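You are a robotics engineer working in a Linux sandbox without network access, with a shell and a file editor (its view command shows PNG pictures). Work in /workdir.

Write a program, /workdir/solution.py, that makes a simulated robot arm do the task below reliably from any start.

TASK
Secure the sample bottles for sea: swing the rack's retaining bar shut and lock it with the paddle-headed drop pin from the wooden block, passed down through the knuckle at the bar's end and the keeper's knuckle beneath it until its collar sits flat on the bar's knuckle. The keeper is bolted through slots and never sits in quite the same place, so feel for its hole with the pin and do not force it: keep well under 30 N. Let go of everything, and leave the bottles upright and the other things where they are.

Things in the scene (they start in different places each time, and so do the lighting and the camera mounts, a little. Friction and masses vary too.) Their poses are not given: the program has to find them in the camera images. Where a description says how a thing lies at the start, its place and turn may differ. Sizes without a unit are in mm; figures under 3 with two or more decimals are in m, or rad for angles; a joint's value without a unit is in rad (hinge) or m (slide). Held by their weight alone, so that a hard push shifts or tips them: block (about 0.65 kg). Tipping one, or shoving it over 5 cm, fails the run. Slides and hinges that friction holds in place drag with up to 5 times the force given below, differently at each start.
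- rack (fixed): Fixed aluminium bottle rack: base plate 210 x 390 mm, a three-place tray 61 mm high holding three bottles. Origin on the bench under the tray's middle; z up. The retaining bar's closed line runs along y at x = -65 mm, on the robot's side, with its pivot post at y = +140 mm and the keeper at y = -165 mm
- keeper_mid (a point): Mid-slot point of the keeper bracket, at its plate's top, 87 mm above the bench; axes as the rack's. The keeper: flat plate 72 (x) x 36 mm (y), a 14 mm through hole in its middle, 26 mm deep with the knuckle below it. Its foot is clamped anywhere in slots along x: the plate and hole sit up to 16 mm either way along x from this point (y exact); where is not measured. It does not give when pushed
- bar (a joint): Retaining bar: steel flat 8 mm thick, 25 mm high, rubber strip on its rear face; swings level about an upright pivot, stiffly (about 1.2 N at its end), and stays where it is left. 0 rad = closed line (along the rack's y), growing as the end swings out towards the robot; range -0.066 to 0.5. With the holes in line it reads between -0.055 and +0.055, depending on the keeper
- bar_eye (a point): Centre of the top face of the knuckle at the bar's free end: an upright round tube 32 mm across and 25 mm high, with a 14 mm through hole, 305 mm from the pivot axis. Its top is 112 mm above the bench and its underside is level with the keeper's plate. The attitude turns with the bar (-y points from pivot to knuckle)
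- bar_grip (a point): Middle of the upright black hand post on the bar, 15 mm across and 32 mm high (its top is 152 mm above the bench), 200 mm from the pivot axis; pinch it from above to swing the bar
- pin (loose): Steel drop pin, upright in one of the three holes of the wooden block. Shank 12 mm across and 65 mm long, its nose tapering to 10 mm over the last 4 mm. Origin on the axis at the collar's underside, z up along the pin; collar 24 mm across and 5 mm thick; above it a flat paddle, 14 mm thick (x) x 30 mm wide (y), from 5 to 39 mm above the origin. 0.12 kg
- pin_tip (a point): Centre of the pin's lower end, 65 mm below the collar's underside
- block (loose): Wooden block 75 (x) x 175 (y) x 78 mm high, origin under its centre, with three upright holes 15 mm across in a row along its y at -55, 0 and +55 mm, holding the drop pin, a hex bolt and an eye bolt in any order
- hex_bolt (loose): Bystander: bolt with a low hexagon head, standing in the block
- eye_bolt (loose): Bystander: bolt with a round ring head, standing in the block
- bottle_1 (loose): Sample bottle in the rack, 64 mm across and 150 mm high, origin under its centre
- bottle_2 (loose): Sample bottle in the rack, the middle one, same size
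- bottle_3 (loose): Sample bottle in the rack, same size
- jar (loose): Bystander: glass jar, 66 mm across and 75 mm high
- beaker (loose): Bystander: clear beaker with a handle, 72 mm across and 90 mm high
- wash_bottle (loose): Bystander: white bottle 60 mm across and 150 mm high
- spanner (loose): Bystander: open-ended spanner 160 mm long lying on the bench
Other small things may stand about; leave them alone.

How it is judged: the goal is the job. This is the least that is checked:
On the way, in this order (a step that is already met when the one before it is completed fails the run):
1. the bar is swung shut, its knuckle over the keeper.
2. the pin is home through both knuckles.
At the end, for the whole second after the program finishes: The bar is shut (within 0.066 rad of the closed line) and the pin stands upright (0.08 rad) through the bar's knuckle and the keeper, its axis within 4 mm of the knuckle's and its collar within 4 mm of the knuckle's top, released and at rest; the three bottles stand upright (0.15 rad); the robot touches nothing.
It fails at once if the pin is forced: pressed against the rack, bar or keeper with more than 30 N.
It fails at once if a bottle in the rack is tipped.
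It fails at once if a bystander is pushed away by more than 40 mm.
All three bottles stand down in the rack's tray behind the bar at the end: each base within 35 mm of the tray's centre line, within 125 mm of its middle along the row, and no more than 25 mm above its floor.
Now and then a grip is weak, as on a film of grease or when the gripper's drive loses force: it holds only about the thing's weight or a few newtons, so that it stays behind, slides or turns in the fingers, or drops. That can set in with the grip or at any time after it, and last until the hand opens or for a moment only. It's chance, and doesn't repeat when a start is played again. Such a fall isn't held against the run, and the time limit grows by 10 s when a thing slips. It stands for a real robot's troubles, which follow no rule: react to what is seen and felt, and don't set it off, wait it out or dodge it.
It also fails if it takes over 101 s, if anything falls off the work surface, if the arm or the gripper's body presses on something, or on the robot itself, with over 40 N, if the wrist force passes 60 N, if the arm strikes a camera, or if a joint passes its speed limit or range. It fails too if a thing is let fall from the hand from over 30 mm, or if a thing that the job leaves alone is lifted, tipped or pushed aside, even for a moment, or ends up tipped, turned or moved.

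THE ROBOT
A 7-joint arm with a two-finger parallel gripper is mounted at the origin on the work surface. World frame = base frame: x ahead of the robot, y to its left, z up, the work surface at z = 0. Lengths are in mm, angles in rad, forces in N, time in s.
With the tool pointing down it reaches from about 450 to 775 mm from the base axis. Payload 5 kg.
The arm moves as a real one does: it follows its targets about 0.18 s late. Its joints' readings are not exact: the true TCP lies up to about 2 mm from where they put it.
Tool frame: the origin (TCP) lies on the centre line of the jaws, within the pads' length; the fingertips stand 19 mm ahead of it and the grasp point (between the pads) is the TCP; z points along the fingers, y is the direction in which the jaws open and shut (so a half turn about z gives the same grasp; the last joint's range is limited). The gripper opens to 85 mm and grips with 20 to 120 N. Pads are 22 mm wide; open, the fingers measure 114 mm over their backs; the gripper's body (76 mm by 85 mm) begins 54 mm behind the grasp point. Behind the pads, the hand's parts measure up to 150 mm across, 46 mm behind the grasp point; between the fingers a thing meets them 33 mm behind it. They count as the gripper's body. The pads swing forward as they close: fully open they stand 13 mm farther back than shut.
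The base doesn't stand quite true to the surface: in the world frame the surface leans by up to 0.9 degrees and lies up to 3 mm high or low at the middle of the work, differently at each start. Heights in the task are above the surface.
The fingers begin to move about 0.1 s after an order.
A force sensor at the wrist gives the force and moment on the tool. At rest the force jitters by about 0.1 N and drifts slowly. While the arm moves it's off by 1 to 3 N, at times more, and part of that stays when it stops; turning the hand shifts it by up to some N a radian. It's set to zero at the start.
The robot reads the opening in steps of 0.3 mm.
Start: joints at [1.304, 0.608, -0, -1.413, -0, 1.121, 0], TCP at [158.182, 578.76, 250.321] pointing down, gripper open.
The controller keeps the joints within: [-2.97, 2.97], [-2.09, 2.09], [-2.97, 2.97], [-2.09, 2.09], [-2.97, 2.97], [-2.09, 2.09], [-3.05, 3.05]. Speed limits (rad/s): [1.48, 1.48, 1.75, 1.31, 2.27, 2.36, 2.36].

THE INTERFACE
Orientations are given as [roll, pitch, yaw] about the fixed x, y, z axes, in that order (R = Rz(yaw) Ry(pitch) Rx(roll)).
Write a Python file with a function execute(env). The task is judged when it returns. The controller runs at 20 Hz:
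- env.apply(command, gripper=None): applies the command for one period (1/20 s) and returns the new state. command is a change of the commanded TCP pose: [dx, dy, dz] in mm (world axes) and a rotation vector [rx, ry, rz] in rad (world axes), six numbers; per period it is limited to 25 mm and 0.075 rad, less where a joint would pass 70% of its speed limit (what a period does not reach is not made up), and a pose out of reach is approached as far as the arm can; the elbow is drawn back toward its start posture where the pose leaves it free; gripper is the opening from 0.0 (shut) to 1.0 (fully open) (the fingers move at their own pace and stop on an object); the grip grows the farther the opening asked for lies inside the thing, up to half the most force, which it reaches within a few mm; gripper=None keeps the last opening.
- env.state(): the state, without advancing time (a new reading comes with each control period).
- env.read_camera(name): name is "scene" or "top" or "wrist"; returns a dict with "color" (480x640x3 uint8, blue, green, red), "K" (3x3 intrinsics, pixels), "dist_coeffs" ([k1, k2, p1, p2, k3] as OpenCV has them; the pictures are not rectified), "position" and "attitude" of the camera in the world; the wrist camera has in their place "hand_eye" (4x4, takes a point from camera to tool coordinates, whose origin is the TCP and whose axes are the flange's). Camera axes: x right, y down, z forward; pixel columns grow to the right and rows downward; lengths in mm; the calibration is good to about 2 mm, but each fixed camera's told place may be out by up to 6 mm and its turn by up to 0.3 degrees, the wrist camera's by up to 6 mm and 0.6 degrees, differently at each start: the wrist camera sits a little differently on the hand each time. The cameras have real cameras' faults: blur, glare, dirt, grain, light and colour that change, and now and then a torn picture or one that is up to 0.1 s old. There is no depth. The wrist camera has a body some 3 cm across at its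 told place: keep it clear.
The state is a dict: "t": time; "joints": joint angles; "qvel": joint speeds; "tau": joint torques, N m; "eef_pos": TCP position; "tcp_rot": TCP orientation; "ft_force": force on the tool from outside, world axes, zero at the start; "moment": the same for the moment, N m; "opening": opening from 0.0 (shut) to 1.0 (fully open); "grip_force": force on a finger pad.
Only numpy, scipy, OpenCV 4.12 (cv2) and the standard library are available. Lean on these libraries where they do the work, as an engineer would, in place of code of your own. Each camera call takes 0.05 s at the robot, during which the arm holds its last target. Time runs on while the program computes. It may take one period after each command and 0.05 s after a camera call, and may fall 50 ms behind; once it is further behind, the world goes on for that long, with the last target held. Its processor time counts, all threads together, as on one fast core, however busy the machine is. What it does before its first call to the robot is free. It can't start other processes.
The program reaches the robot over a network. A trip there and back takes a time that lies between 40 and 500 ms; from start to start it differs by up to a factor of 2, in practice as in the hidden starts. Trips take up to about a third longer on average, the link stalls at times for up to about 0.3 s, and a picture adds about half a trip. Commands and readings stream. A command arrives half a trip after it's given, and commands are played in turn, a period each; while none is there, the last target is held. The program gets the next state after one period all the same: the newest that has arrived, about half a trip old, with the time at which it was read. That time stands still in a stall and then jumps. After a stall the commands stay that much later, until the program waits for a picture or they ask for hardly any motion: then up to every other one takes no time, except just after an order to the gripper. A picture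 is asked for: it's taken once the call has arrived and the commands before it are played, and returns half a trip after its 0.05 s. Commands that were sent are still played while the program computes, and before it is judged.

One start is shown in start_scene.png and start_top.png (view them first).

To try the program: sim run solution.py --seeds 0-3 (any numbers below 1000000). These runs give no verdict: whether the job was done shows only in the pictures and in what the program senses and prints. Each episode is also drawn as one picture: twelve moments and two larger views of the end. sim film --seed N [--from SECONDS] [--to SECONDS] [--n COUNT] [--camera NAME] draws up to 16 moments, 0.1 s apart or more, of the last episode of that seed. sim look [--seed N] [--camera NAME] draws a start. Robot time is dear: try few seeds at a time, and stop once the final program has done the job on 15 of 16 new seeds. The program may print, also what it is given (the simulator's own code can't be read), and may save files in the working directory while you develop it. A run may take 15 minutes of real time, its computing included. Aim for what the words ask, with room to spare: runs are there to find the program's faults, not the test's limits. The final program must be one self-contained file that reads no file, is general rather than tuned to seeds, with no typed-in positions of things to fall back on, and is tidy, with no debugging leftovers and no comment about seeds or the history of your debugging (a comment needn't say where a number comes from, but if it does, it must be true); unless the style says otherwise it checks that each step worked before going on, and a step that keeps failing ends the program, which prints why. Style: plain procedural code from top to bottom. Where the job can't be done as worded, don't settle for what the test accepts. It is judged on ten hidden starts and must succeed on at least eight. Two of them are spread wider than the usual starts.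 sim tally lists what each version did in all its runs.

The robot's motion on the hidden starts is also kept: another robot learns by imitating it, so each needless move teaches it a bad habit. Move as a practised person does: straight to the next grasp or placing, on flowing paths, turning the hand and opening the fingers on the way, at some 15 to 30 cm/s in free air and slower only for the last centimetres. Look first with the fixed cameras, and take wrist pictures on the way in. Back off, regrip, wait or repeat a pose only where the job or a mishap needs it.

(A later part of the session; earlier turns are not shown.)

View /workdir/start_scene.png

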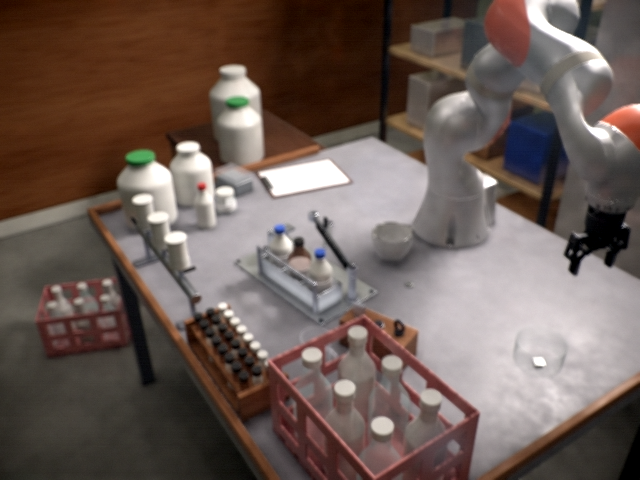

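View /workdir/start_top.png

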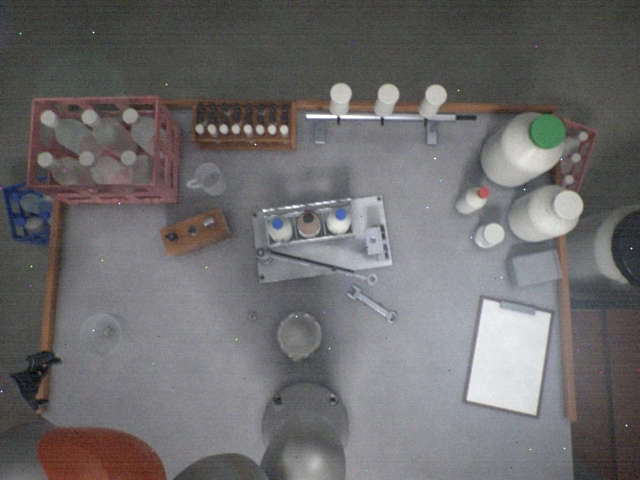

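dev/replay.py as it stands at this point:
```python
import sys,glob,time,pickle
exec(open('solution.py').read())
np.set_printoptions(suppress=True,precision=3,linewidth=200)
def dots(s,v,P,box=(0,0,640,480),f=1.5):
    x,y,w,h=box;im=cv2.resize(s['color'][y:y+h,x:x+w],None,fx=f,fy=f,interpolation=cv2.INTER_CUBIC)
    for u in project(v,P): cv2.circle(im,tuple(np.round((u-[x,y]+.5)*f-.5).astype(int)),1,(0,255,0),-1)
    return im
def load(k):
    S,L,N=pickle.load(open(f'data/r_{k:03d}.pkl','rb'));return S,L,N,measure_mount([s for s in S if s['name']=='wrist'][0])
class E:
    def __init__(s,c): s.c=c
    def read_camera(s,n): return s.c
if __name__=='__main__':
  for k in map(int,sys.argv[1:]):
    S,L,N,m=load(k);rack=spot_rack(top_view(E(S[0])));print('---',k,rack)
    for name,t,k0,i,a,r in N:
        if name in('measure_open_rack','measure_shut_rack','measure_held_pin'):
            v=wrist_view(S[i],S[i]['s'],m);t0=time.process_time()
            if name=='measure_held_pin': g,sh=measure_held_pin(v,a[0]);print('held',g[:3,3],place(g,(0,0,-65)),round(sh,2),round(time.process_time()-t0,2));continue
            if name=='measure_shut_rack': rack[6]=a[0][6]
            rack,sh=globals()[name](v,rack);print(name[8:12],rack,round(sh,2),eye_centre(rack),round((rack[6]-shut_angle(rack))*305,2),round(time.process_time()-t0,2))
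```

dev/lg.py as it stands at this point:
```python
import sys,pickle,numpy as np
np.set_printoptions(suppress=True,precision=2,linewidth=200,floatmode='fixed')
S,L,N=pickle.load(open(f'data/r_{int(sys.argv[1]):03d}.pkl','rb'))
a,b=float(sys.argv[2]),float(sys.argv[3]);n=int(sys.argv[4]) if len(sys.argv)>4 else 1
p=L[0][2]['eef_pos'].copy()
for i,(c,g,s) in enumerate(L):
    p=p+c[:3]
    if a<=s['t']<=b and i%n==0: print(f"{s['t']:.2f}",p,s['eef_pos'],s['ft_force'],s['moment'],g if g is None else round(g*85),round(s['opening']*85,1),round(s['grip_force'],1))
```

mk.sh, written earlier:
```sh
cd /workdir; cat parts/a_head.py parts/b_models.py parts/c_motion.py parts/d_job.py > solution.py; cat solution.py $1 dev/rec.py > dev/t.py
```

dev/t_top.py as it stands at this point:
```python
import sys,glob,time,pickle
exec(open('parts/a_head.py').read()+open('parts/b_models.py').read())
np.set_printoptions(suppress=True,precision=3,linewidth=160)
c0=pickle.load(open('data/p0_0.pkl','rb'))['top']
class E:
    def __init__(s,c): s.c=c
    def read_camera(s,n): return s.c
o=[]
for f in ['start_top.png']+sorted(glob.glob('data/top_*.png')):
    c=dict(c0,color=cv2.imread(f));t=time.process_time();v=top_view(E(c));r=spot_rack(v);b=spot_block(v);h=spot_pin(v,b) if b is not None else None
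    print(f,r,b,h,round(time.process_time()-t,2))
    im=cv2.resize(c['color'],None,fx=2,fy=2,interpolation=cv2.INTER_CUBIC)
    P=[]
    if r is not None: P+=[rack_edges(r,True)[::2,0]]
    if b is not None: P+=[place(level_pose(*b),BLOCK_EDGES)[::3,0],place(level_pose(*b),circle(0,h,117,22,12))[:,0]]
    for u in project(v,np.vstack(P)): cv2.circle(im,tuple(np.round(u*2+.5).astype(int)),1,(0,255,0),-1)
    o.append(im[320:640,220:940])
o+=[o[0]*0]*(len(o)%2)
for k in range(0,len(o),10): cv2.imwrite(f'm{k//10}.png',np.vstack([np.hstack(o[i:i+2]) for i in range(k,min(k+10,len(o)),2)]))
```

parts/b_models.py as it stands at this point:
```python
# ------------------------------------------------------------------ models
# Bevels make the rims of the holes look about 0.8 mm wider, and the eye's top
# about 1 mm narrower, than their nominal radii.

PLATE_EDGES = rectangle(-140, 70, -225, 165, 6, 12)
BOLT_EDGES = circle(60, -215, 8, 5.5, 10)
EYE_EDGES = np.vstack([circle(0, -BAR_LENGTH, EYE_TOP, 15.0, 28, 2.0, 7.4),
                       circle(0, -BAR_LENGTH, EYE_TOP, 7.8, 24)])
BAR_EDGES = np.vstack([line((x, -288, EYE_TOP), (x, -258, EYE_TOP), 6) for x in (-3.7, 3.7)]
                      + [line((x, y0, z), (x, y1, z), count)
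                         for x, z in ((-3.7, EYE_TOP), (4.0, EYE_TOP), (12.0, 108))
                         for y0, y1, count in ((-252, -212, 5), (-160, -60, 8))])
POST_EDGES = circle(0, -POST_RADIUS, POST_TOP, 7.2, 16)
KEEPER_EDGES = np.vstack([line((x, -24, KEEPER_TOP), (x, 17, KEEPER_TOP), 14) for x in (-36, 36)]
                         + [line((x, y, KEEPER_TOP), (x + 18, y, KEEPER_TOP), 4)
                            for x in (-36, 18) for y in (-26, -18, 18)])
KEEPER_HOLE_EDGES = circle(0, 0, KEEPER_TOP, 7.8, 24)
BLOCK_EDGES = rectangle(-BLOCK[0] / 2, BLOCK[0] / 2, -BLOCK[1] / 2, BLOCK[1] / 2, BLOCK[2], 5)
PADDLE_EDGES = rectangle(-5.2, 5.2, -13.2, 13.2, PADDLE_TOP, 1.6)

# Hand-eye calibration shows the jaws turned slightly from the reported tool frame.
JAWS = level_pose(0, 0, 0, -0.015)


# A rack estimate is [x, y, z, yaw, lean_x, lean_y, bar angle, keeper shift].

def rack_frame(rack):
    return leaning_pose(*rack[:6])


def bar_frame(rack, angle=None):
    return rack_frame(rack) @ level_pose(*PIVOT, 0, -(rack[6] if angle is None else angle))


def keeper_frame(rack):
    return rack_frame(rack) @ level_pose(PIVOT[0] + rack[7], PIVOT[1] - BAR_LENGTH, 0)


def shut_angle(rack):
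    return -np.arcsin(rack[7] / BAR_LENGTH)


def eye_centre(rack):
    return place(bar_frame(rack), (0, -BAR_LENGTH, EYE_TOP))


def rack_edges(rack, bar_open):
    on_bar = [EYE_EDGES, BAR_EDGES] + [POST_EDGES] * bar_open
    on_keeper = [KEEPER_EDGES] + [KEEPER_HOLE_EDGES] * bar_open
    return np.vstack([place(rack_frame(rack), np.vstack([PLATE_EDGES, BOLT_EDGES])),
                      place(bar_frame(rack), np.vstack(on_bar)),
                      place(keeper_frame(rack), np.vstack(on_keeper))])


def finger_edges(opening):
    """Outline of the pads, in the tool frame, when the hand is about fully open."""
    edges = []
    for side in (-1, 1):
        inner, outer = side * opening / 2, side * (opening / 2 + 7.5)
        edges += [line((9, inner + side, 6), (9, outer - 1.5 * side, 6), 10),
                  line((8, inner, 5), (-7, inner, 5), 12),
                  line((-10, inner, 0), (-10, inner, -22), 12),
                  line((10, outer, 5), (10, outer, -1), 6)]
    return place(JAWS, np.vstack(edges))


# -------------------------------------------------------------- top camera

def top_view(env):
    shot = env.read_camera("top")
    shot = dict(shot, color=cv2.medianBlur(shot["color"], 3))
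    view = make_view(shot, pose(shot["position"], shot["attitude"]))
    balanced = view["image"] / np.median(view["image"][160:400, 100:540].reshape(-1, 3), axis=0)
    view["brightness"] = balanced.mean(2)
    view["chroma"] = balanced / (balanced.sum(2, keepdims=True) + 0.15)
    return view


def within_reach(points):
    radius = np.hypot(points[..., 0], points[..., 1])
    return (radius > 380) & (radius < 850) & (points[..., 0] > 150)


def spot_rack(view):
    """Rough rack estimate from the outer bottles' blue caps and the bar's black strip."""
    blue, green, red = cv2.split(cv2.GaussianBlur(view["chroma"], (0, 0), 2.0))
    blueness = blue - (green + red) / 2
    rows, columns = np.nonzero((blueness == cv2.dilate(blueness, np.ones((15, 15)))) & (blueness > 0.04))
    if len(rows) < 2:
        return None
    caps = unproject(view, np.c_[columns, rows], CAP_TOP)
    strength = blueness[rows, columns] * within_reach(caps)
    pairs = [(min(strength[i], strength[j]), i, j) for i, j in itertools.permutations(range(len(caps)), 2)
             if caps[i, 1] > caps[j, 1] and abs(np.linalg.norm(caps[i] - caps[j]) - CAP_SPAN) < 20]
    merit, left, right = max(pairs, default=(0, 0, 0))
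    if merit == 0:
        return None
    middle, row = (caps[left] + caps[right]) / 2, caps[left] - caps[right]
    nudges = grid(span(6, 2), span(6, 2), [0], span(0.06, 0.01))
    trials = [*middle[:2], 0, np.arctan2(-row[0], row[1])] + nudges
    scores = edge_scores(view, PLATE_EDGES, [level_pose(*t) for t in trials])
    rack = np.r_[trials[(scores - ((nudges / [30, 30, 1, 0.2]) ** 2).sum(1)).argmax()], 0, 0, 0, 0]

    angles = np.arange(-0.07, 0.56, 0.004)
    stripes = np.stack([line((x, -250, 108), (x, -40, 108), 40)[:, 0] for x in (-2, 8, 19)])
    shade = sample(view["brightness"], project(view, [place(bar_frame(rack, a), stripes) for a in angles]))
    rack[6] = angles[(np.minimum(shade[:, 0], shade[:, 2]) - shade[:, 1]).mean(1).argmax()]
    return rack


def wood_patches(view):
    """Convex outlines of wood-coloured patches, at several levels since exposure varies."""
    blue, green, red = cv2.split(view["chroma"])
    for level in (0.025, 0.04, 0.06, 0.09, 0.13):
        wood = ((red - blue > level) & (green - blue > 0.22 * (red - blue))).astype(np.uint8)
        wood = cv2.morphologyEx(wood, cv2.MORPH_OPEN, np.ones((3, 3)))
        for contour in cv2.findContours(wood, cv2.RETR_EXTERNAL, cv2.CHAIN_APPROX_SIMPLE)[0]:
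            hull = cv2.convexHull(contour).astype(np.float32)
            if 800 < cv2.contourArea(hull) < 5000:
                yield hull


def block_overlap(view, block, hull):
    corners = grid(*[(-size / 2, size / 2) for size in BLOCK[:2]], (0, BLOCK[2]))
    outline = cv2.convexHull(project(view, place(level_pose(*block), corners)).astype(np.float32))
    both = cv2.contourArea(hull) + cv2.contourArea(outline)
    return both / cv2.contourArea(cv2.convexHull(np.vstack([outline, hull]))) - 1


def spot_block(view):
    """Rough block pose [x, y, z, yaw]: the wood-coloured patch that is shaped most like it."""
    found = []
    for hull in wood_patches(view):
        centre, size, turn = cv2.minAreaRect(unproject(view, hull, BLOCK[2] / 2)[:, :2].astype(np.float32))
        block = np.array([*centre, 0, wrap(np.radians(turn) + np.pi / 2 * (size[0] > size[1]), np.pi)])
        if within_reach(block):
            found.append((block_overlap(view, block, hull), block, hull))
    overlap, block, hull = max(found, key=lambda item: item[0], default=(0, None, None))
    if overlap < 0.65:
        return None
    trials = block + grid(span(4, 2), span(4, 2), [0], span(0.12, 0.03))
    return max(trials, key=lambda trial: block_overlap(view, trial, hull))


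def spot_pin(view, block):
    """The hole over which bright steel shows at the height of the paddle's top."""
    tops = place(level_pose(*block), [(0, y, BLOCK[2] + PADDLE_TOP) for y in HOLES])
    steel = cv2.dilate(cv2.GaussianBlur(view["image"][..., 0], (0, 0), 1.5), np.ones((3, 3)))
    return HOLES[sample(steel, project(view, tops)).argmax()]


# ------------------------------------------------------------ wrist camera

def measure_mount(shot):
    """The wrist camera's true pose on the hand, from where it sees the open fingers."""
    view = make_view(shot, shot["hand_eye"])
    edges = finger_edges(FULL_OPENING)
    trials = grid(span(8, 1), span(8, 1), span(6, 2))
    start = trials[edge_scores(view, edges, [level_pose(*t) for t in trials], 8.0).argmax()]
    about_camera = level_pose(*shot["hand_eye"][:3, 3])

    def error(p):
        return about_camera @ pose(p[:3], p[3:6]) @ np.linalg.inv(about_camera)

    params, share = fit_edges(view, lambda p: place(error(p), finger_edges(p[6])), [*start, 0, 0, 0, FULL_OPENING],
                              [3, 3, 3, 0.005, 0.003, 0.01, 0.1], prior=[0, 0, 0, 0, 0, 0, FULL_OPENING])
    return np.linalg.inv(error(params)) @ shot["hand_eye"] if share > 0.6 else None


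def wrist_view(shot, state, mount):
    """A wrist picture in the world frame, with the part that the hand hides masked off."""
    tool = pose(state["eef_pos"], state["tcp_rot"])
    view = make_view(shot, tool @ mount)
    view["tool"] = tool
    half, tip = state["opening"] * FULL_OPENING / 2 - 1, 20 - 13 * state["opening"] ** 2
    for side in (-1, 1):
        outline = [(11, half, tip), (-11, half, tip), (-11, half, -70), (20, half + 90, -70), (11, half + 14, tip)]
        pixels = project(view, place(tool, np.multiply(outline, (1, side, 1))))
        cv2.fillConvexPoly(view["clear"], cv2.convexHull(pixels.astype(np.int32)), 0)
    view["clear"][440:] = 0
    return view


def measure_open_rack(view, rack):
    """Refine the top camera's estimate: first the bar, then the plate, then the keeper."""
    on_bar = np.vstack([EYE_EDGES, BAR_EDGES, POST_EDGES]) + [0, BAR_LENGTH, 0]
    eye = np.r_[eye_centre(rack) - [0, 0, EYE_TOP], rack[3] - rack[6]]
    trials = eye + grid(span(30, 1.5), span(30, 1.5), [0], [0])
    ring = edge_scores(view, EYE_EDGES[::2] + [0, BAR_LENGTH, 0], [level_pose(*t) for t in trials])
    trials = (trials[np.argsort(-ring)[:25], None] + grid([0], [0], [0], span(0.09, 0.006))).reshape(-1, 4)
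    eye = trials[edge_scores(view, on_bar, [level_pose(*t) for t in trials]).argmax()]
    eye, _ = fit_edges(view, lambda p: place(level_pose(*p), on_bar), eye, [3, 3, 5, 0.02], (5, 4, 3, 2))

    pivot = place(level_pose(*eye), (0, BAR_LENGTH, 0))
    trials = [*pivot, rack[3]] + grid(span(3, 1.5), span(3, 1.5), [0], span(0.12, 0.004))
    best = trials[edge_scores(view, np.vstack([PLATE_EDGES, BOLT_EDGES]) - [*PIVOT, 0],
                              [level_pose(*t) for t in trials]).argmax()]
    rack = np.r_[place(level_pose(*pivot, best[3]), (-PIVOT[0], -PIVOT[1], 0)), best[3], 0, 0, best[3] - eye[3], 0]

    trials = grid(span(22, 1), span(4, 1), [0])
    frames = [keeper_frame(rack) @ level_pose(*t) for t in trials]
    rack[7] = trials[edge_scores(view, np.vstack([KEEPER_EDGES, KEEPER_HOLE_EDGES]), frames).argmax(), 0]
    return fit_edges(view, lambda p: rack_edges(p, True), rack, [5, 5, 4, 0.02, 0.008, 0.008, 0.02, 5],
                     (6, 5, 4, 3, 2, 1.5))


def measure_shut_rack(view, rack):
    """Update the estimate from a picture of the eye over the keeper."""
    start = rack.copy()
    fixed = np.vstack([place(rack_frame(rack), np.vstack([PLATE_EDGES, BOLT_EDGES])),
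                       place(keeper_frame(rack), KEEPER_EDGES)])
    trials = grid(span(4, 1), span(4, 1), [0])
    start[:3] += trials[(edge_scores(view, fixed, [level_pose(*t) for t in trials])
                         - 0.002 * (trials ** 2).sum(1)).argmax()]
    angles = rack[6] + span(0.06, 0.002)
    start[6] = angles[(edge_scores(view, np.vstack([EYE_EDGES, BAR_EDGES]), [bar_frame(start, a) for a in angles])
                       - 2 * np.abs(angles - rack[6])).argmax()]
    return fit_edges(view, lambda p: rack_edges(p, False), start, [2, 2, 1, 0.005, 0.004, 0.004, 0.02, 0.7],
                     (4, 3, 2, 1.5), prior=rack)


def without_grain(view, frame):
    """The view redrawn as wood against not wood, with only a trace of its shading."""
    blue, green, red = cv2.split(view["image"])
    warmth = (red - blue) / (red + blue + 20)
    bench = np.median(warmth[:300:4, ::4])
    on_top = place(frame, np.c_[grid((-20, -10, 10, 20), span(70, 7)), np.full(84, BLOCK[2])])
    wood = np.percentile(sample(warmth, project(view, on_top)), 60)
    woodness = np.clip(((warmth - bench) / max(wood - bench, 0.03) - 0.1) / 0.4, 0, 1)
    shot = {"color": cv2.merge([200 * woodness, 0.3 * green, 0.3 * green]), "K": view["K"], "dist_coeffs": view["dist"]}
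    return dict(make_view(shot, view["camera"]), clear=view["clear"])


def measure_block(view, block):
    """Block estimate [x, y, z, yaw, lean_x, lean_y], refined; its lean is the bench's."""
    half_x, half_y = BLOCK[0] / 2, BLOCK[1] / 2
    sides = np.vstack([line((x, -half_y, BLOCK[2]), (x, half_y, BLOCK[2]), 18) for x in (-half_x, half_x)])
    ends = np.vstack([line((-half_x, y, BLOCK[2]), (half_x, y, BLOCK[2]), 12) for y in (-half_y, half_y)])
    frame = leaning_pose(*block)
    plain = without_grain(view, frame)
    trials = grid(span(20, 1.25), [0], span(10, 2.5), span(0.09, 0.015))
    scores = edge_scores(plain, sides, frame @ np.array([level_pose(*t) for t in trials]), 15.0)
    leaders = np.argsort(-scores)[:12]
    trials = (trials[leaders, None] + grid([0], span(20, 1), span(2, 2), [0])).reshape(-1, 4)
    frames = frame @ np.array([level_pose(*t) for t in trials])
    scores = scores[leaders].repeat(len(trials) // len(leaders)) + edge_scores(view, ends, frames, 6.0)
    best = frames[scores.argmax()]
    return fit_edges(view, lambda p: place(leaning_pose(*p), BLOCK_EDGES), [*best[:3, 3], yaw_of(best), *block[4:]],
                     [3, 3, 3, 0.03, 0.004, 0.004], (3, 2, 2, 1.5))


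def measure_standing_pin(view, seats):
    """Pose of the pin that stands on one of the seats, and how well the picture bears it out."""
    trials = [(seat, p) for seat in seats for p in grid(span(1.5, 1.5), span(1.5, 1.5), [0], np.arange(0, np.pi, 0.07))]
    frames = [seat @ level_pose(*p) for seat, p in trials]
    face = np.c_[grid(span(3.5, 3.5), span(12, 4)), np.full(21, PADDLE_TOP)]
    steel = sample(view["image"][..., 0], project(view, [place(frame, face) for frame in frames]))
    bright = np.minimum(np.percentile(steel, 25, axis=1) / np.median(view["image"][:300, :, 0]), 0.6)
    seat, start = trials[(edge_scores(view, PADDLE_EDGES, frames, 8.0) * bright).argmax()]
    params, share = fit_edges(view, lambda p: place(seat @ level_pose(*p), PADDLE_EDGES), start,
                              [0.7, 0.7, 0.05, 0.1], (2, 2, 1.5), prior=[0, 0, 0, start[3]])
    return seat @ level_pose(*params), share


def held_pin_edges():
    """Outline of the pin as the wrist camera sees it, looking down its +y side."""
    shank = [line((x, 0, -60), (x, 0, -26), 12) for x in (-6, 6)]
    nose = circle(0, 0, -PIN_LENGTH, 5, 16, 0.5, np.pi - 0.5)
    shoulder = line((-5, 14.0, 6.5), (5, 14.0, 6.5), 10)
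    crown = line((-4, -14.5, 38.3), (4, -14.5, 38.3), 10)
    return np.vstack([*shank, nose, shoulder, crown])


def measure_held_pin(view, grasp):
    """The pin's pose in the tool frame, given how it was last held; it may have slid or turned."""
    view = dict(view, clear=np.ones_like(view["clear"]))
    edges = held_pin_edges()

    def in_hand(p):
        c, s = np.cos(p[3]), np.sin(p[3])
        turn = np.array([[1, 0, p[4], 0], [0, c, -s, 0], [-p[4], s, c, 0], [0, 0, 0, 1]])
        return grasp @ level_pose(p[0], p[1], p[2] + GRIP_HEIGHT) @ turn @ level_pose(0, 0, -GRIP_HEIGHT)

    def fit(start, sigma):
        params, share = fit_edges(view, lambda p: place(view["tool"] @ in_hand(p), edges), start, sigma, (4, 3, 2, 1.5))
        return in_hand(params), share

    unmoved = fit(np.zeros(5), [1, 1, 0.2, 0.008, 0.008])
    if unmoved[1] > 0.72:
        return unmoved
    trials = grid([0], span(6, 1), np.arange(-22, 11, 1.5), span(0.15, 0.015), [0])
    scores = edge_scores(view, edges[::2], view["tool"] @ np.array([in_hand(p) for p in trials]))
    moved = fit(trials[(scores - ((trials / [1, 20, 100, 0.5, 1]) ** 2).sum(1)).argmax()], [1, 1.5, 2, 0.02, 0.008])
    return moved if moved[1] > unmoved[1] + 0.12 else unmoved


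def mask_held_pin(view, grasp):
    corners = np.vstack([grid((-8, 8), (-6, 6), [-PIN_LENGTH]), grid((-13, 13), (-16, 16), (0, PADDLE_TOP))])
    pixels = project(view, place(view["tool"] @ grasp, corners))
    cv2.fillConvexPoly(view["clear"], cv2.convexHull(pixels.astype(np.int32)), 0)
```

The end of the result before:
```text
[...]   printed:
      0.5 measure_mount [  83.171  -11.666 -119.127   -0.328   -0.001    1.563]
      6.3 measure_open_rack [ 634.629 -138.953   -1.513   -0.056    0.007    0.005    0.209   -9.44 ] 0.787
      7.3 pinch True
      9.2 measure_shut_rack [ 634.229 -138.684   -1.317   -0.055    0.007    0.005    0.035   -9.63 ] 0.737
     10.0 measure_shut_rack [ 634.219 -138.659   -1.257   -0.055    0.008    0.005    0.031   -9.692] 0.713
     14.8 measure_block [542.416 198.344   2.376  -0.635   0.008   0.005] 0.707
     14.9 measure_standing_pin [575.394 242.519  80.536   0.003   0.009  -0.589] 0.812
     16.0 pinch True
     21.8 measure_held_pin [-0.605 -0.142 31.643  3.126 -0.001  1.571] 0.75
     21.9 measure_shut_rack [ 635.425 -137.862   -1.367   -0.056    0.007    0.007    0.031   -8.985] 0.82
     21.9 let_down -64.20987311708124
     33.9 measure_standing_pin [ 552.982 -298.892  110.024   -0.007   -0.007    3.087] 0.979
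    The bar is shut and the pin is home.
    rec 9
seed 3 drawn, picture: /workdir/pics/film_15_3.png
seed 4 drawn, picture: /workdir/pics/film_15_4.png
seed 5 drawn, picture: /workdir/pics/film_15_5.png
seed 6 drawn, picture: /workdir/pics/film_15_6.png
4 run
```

```bash
cd /workdir; cat > dev/v_blk.py <<'E'
import sys;sys.path.insert(0,'dev')
from replay import *
o=[]
for k in map(int,sys.argv[1:]):
    S,L,N,m=load(k)
    for name,t,k0,i,a,r in [n for n in N if n[0]=='measure_block'][:2]:
            v=wrist_view(S[i],S[i]['s'],m);b,sh=measure_block(v,np.r_[a[0],0,0][:6])
            p,sh2=measure_standing_pin(v,[leaning_pose(*b)@level_pose(0,y,78) for y in HOLES]);print(k,b,sh,sh2,a[0])
            im=dots(S[i],v,np.vstack([place(leaning_pose(*b),BLOCK_EDGES),place(p,PADDLE_EDGES)[::2]])[:,0],(265,40,160,400),2.4)
            o.append(im)
o=o+[o[0]*0]*(-len(o)%5);cv2.imwrite('m.png',np.vstack([np.hstack(o[i:i+5]) for i in range(0,len(o),5)]))
E
python3 dev/v_blk.py 6 7 8 9; python3 dev/lg.py 8 21 33 4 | cut -c1-90
```

View /workdir/m.png

```text
6 [388.073 330.296   3.545   0.158   0.009  -0.001] 0.9577464788732394 0.6458333333333334 [390.549 334.624  -1.278   0.166   0.009  -0.001]
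6 [388.553 327.709   3.685   0.158   0.01   -0.001] 0.7638888888888888 0.5208333333333334 [390.549 334.624  -1.278   0.166   0.009  -0.001]
7 [440.334 414.546  -2.718  -0.194   0.005  -0.019] 1.0 0.7291666666666666 [438.37  410.791  -5.359  -0.193   0.004  -0.019]
8 [420.546 415.946   1.237   0.734   0.002   0.005] 0.7471264367816092 0.875 [419.771 417.398   1.904   0.742   0.002   0.005]
9 [542.416 198.344   2.376  -0.635   0.008   0.005] 0.7066666666666667 0.8125 [540.461 194.829   1.822  -0.613   0.008   0.005]
21.27 [ 534.17 -248.96  234.47] [ 533.97 -249.29  236.83] [ 0.55  1.02 -0.63] [ 0.02 -0.02
21.47 [ 534.82 -247.79  225.67] [ 534.10 -249.11  235.47] [ 1.15  0.91 -0.27] [ 0.03 -0.04
21.67 [ 535.08 -247.29  215.05] [ 534.59 -248.28  229.05] [ 1.18  1.22 -0.27] [ 0.04 -0.04
21.87 [ 535.06 -247.28  210.45] [ 534.98 -247.44  218.96] [ 0.64  1.17 -1.37] [ 0.04 -0.04
22.07 [ 535.05 -247.28  208.57] [ 535.02 -247.29  212.54] [ 1.34  1.12 -0.75] [ 0.04 -0.05
22.26 [ 535.04 -247.27  207.80] [ 535.01 -247.27  209.55] [ 1.61  1.35 -0.92] [ 0.05 -0.04
22.46 [ 535.04 -247.27  207.44] [ 535.01 -247.26  208.18] [ 1.01  1.35 -0.83] [ 0.05 -0.04
22.67 [ 535.04 -247.27  207.11] [ 535.02 -247.27  207.58] [ 1.09  1.03 -0.94] [ 0.04 -0.03
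22.87 [ 535.04 -247.27  206.78] [ 535.02 -247.26  207.22] [ 1.06  0.92 -0.85] [ 0.03 -0.04
23.06 [ 535.04 -247.27  206.45] [ 535.01 -247.27  206.89] [ 1.20  0.91 -0.78] [ 0.04 -0.04
23.27 [ 535.04 -247.27  206.11] [ 535.01 -247.26  206.55] [ 1.05  0.70 -0.33] [ 0.03 -0.04
23.46 [ 535.03 -247.27  205.78] [ 535.01 -247.26  206.23] [ 0.86  0.54 -0.51] [ 0.04 -0.04
23.67 [ 535.03 -247.27  205.45] [ 535.01 -247.27  205.89] [ 0.77  0.57 -0.91] [ 0.03 -0.03
23.87 [ 535.03 -247.27  205.12] [ 535.01 -247.27  205.56] [ 0.96  0.59 -0.68] [ 0.03 -0.03
24.07 [ 535.03 -247.27  204.78] [ 535.01 -247.26  205.22] [ 1.01  0.75 -0.38] [ 0.03 -0.02
24.27 [ 535.03 -247.27  204.45] [ 535.01 -247.26  204.88] [ 0.76  0.56 -0.74] [ 0.04 -0.03
24.47 [ 535.03 -247.27  204.12] [ 535.01 -247.26  204.56] [ 1.02  0.74 -0.75] [ 0.03 -0.02
24.66 [ 535.03 -247.27  203.79] [ 535.01 -247.26  204.24] [ 0.96  1.02 -0.66] [ 0.04 -0.04
24.85 [ 535.02 -247.26  202.26] [ 535.00 -247.26  203.92] [ 1.11  1.01 -0.64] [ 0.03 -0.04
25.05 [ 534.93 -247.32  196.47] [ 535.02 -247.27  203.19] [ 1.12  0.71 -1.01] [ 0.04 -0.03
25.26 [ 534.79 -247.44  190.47] [ 534.97 -247.29  199.03] [ 0.57  1.09 -0.82] [ 0.03 -0.02
25.46 [ 534.68 -247.53  185.70] [ 534.85 -247.38  193.32] [ 1.16  0.83 -1.42] [ 0.03 -0.04
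25.66 [ 534.66 -247.54  183.67] [ 534.70 -247.48  187.90] [ 1.02  0.96 -1.28] [ 0.04 -0.05
25.86 [ 534.66 -247.54  182.84] [ 534.64 -247.52  184.71] [ 1.23  0.64 -0.63] [ 0.04 -0.04
26.07 [ 534.65 -247.54  182.47] [ 534.63 -247.53  183.23] [ 1.31  1.19 -1.06] [ 0.04 -0.05
26.27 [ 534.65 -247.54  182.14] [ 534.63 -247.53  182.62] [ 1.37  0.94 -0.81] [ 0.04 -0.05
26.46 [ 534.65 -247.54  181.81] [ 534.63 -247.52  182.26] [ 0.88  1.03 -1.06] [ 0.03 -0.04
26.66 [ 534.65 -247.54  181.47] [ 534.63 -247.53  181.92] [ 1.10  1.07 -1.13] [ 0.03 -0.03
26.87 [ 534.65 -247.54  181.14] [ 534.63 -247.53  181.58] [ 0.79  1.30 -1.03] [ 0.04 -0.04
27.07 [ 534.65 -247.54  180.81] [ 534.63 -247.53  181.24] [ 0.74  1.29 -0.76] [ 0.04 -0.03
27.25 [ 534.65 -247.54  180.48] [ 534.62 -247.52  180.94] [ 1.14  1.23 -0.47] [ 0.05 -0.03
27.46 [ 534.64 -247.53  180.14] [ 534.63 -247.53  180.59] [ 1.04  1.14 -0.39] [ 0.04 -0.04
27.66 [ 534.64 -247.53  179.81] [ 534.62 -247.52  180.26] [ 0.92  1.00 -0.24] [ 0.05 -0.04
27.87 [ 534.64 -247.53  179.48] [ 534.62 -247.53  179.92] [ 1.05  0.85 -0.31] [ 0.04 -0.04
28.06 [ 534.64 -247.53  179.15] [ 534.62 -247.52  179.60] [ 0.85  0.89 -0.67] [ 0.03 -0.03
28.27 [ 534.64 -247.53  178.81] [ 534.62 -247.52  179.25] [ 1.26  0.79 -0.90] [ 0.02 -0.04
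28.47 [ 534.63 -247.53  178.08] [ 534.62 -247.53  178.92] [ 0.98  0.53 -0.61] [ 0.01 -0.02
28.67 [ 534.61 -247.52  172.92] [ 534.62 -247.54  178.40] [ 0.67  0.14 -0.11] [-0.00 -0.00
28.86 [ 534.59 -247.51  166.92] [ 534.61 -247.56  175.27] [ 0.93  0.75 -0.71] [-0.06  0.03
29.07 [ 534.56 -247.50  160.92] [ 534.55 -247.55  169.49] [ 0.94  1.07 -0.85] [-0.07  0.05
29.26 [ 534.53 -247.49  154.92] [ 534.51 -247.55  163.79] [ 0.09 -0.30 -1.44] [-0.13  0.11
29.47 [ 534.50 -247.48  148.92] [ 534.47 -247.55  157.55] [ 0.54  0.21 -0.59] [-0.15  0.16
29.66 [ 534.49 -247.47  144.99] [ 534.43 -247.55  151.81] [ 0.58 -0.22 -1.24] [-0.20  0.19
29.87 [ 534.48 -247.47  143.38] [ 534.38 -247.54  146.69] [ 0.46 -0.31  0.03] [-0.21  0.20
30.07 [ 534.48 -247.47  142.72] [ 534.36 -247.54  144.13] [-0.06 -0.17 -0.56] [-0.23  0.23
30.27 [ 534.48 -247.47  142.38] [ 534.38 -247.56  143.11] [-0.98  0.58  6.91] [-0.07  0.59
30.47 [ 534.48 -247.47  143.31] [ 534.45 -247.59  143.03] [-2.58  1.66 12.80] [ 0.10  1.00
30.67 [ 534.48 -247.47  143.65] [ 534.40 -247.56  143.19] [ 1.12  1.64 -0.16] [ 0.06 -0.04
30.86 [ 534.55 -247.59  156.83] [ 534.47 -247.47  143.44] [ 1.18  1.47 -0.41] [ 0.05 -0.04
31.07 [ 534.70 -247.84  186.16] [ 534.45 -247.48  150.78] [ 0.58  1.40 -1.35] [ 0.02 -0.04
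31.26 [ 534.79 -248.00  205.30] [ 534.74 -247.77  172.82] [1.00 0.45 0.74] [ 0.03 -0.04 -0
31.47 [ 534.82 -248.05  210.82] [ 534.93 -248.02  196.76] [0.69 1.28 0.60] [ 0.02 -0.03 -0
31.66 [ 534.82 -248.05  210.85] [ 534.91 -248.08  207.81] [0.16 1.12 0.87] [ 0.02 -0.04 -0
31.86 [ 534.82 -248.05  210.85] [ 534.84 -248.06  210.44] [ 1.05  0.55 -0.29] [ 0.02 -0.04
```

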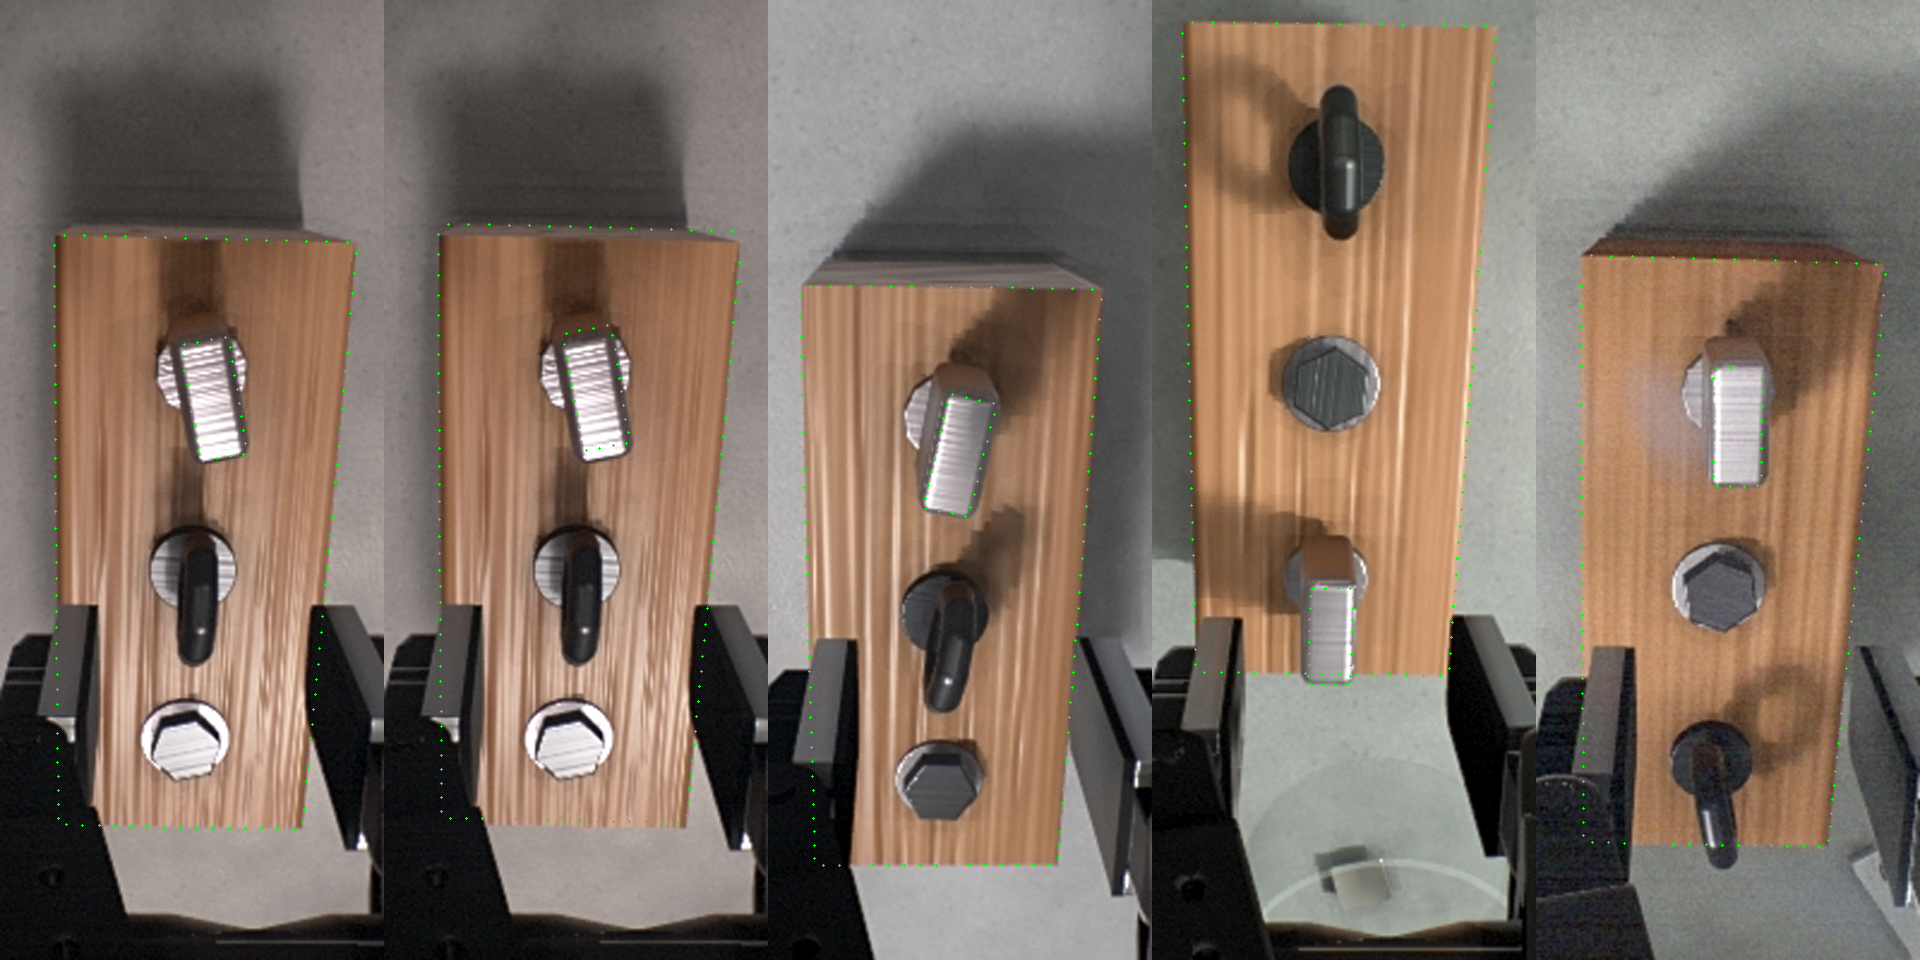

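```bash
cd /workdir; python3 - <<'E'
s=open('parts/b_models.py').read()
a=s.index('def measure_block');b=s.index('def measure_standing_pin')
s=s[:a]+'''def measure_block(view, block):
    """Block estimate [x, y, z, yaw, lean_x, lean_y], refined; its lean is the bench's."""
    frame = leaning_pose(*block)
    trials = grid(span(20, 1.25), [0], span(10, 2.5), span(0.09, 0.015))
    frames = frame @ np.array([level_pose(*t) for t in trials])
    scores = edge_scores(without_grain(view, frame), BLOCK_SIDES, frames, 15.0)
    leaders = np.argsort(-scores)[:12]
    trials = (trials[leaders, None] + grid([0], span(20, 0.8), span(3, 1.5), [0])).reshape(-1, 4)
    frames = frame @ np.array([level_pose(*t) for t in trials])
    scores = scores[leaders].repeat(len(trials) // len(leaders))
    camera_y = place(np.linalg.inv(frame), view["camera"][:3, 3])[1]
    for end in BLOCK_ENDS:
        scores += edge_scores(view, end, frames, 6.0) / 2
        if camera_y / end[0, 0, 1] > 1:
            scores += edge_scores(view, end * [1, 1, 0], frames, 6.0) / 4
    best = frames[scores.argmax()]
    edges = np.vstack([BLOCK_SIDES, *BLOCK_ENDS])
    return fit_edges(view, lambda p: place(leaning_pose(*p), edges), [*best[:3, 3], yaw_of(best), *block[4:]],
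                     [3, 3, 3, 0.03, 0.004, 0.004], (2.5, 2, 2, 1.5))


'''+s[b:]
a=s.index('BLOCK_EDGES =');b=s.index('PADDLE_EDGES =')
s=s[:a]+'''BLOCK_SIDES = np.vstack([line((x, -BLOCK[1] / 2, BLOCK[2]), (x, BLOCK[1] / 2, BLOCK[2]), 20)
                         for x in (-BLOCK[0] / 2, BLOCK[0] / 2)])
BLOCK_ENDS = [line((-30, y, BLOCK[2]), (30, y, BLOCK[2]), 24) for y in (-BLOCK[1] / 2, BLOCK[1] / 2)]
'''+s[b:]
open('parts/b_models.py','w').write(s)
E
sh dev/mk.sh; sed -i 's/BLOCK_EDGES/np.vstack([BLOCK_SIDES,*BLOCK_ENDS])/' dev/v_blk.py dev/v_held.py dev/t_top.py
cat > dev/t3.py <<'E'
import sys;sys.path.insert(0,'dev')
from replay import *
for k in map(int,sys.argv[1:]):
    S,L,N,m=load(k)
    for name,t,k0,i,a,r in N:
        if name=='measure_block':
            v=wrist_view(S[i],S[i]['s'],m);t0=time.process_time();b,sh=measure_block(v,np.r_[a[0],0,0][:6]);t1=time.process_time()
            R=[measure_standing_pin(v,[leaning_pose(*b)@level_pose(0,y,78-2.3)]) for y in HOLES]
            print(k,b,round(sh,2),'was',r[0][2].round(1),[round(float(x[1]),2) for x in R],round(t1-t0,2))
    for name,t,k0,i,a,r in [n for n in N if n[0]=='measure_shut_rack'][:1]:
        print('   swing: force',S[i]['s']['ft_force']-S[2]['s']['ft_force'],'miss',round((r[0][6]-shut_angle(r[0]))*305,2))
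E
OMP_NUM_THREADS=1 python3 dev/t3.py 0 1 2 3 4 5 6 7 8 9
```

```text
0 [506.706 409.906   3.413   0.453   0.001   0.001] 0.86 was 2.5 [0.85, 0.5, 0.33] 0.27
   swing: force [-4.836  1.512  5.288] miss 0.36
1 [413.085 203.985  -5.502  -0.566   0.     -0.   ] 0.93 was -5.8 [0.21, 0.81, 0.57] 0.25
   swing: force [ 2.262 38.566 -9.185] miss -2.61
2 [439.184 413.687  -1.778  -0.192   0.001  -0.   ] 0.85 was -3.1 [0.77, 0.75, 0.63] 0.26
   swing: force [-5.235  4.94   0.464] miss -0.72
3 [389.049 328.64    6.982   0.16   -0.     -0.   ] 0.68 was -3.6 [0.58, 0.56, 0.19] 0.29
   swing: force [-2.193  0.727  0.658] miss 0.0
4 [542.802 197.932   2.078  -0.634  -0.      0.001] 0.79 was -2.0 [0.52, 0.25, 0.96] 0.33
   swing: force [-4.227  1.562  8.149] miss 0.88
5 [420.562 415.888   0.641   0.734   0.      0.   ] 0.81 was -4.2 [0.29, 0.35, 0.94] 0.22
   swing: force [-3.684  4.338  1.361] miss 0.0
6 [388.035 330.352   3.543   0.159   0.009  -0.001] 0.99 was 3.5 [0.4, 0.42, 0.29] 0.3
6 [388.077 330.311   3.484   0.159   0.009  -0.001] 0.97 was 3.7 [0.52, 0.44, 0.46] 0.24
6 [388.046 330.344   3.48    0.159   0.009  -0.001] 0.99 was 3.6 [0.52, 0.44, 0.46] 0.24
6 [387.954 330.196   3.87    0.158   0.01   -0.001] 0.99 was 3.6 [0.54, 0.42, 0.38] 0.21
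6 [388.025 330.138   3.725   0.159   0.01   -0.001] 0.97 was 3.4 [0.56, 0.42, 0.52] 0.21
6 [388.006 330.171   3.821   0.158   0.01   -0.001] 0.99 was 3.6 [0.46, 0.42, 0.5] 0.21
   swing: force [-2.065  1.198  1.98 ] miss 0.0
7 [440.346 414.4    -2.437  -0.195   0.004  -0.019] 0.99 was -2.7 [0.79, 0.52, 0.29] 0.23
   swing: force [-5.602  7.065  7.142] miss -0.89
8 [420.561 415.952   1.148   0.734   0.002   0.005] 0.77 was 1.2 [0.17, 0.29, 0.96] 0.2
   swing: force [-3.456  4.836  0.939] miss 0.0
9 [542.537 198.361   2.575  -0.635   0.008   0.005] 0.75 was 2.4 [0.27, 0.23, 0.96] 0.23
   swing: force [-4.123  2.424  5.803] miss 0.0
```

```bash
cd /workdir; cat > dev/t4.py <<'E'
import sys;sys.path.insert(0,'dev')
from replay import *
def sc(view,seat):
    trials = grid(span(1.5, 1.5), span(1.5, 1.5), [0], np.arange(0, np.pi, 0.07))
    frames = [seat @ level_pose(*p) for p in trials]
    face = np.c_[grid(span(3.5, 3.5), span(12, 4)), np.full(21, PADDLE_TOP)]
    P=project(view, [place(frame, face) for frame in frames])
    px = sample(view["image"], P)
    b=np.percentile(px[...,0], 25, axis=1) / np.median(view["image"][:300, :, 0])
    w=np.percentile((px[...,2]-px[...,0])/(px[...,2]+px[...,0]+20),85,axis=1)
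    e=edge_scores(view, PADDLE_EDGES, frames, 8.0);i=(e*np.minimum(b,.6)).argmax()
    return f'e{e[i]:.2f} b{b[i]:.2f} w{w[i]:5.2f} |'
for k in map(int,sys.argv[1:]):
    S,L,N,m=load(k)
    for name,t,k0,i,a,r in [n for n in N if n[0]=='measure_block'][:1]:
            v=wrist_view(S[i],S[i]['s'],m);b,sh=measure_block(v,np.r_[a[0],0,0][:6])
            print(k,*[sc(v,leaning_pose(*b)@level_pose(0,y,78)) for y in HOLES])
    n=N[-1]
    if n[0]=='measure_standing_pin' and len(n[4][0])==5:
            v=wrist_view(S[n[3]],S[n[3]]['s'],m);print('   final',*[sc(v,s) for s in n[4][0]])
E
python3 dev/t4.py 0 1 2 3 4 5 6 7 8 9
```

```text
0 e0.73 b1.51 w 0.03 | e0.13 b0.87 w 0.27 | e0.44 b0.54 w 0.02 |
1 e0.26 b0.54 w 0.10 | e0.67 b1.25 w 0.02 | e0.22 b0.45 w 0.38 |
2 e0.68 b1.01 w 0.02 | e0.44 b0.32 w 0.23 | e0.44 b1.13 w 0.00 |
3 e0.80 b1.78 w 0.01 | e0.50 b0.37 w 0.16 | e0.22 b0.12 w 0.13 |
4 e0.46 b0.44 w 0.01 | e0.14 b0.56 w 0.29 | e0.78 b1.45 w 0.01 |
5 e0.27 b0.37 w 0.18 | e0.16 b0.59 w 0.29 | e0.69 b1.18 w 0.01 |
6 e0.80 b1.64 w 0.03 | e0.34 b0.43 w 0.14 | e0.19 b1.09 w 0.18 |
7 e0.69 b0.95 w 0.02 | e0.52 b0.28 w 0.21 | e0.11 b0.67 w 0.25 |
   final e0.71 b1.13 w 0.02 | e0.41 b1.11 w 0.02 | e0.35 b0.99 w 0.02 | e0.31 b1.00 w 0.02 | e0.28 b1.05 w 0.02 |
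8 e0.18 b0.36 w 0.17 | e0.16 b0.59 w 0.28 | e0.64 b1.13 w 0.01 |
   final e0.65 b0.96 w 0.01 | e0.42 b0.96 w 0.01 | e0.31 b0.93 w 0.01 | e0.28 b0.94 w 0.02 | e0.26 b0.96 w 0.02 |
9 e0.29 b0.42 w 0.02 | e0.11 b0.62 w 0.29 | e0.74 b1.36 w 0.01 |
   final e0.67 b1.05 w 0.01 | e0.44 b0.98 w 0.01 | e0.35 b0.91 w 0.01 | e0.25 b0.88 w 0.01 | e0.20 b0.85 w 0.01 |
```

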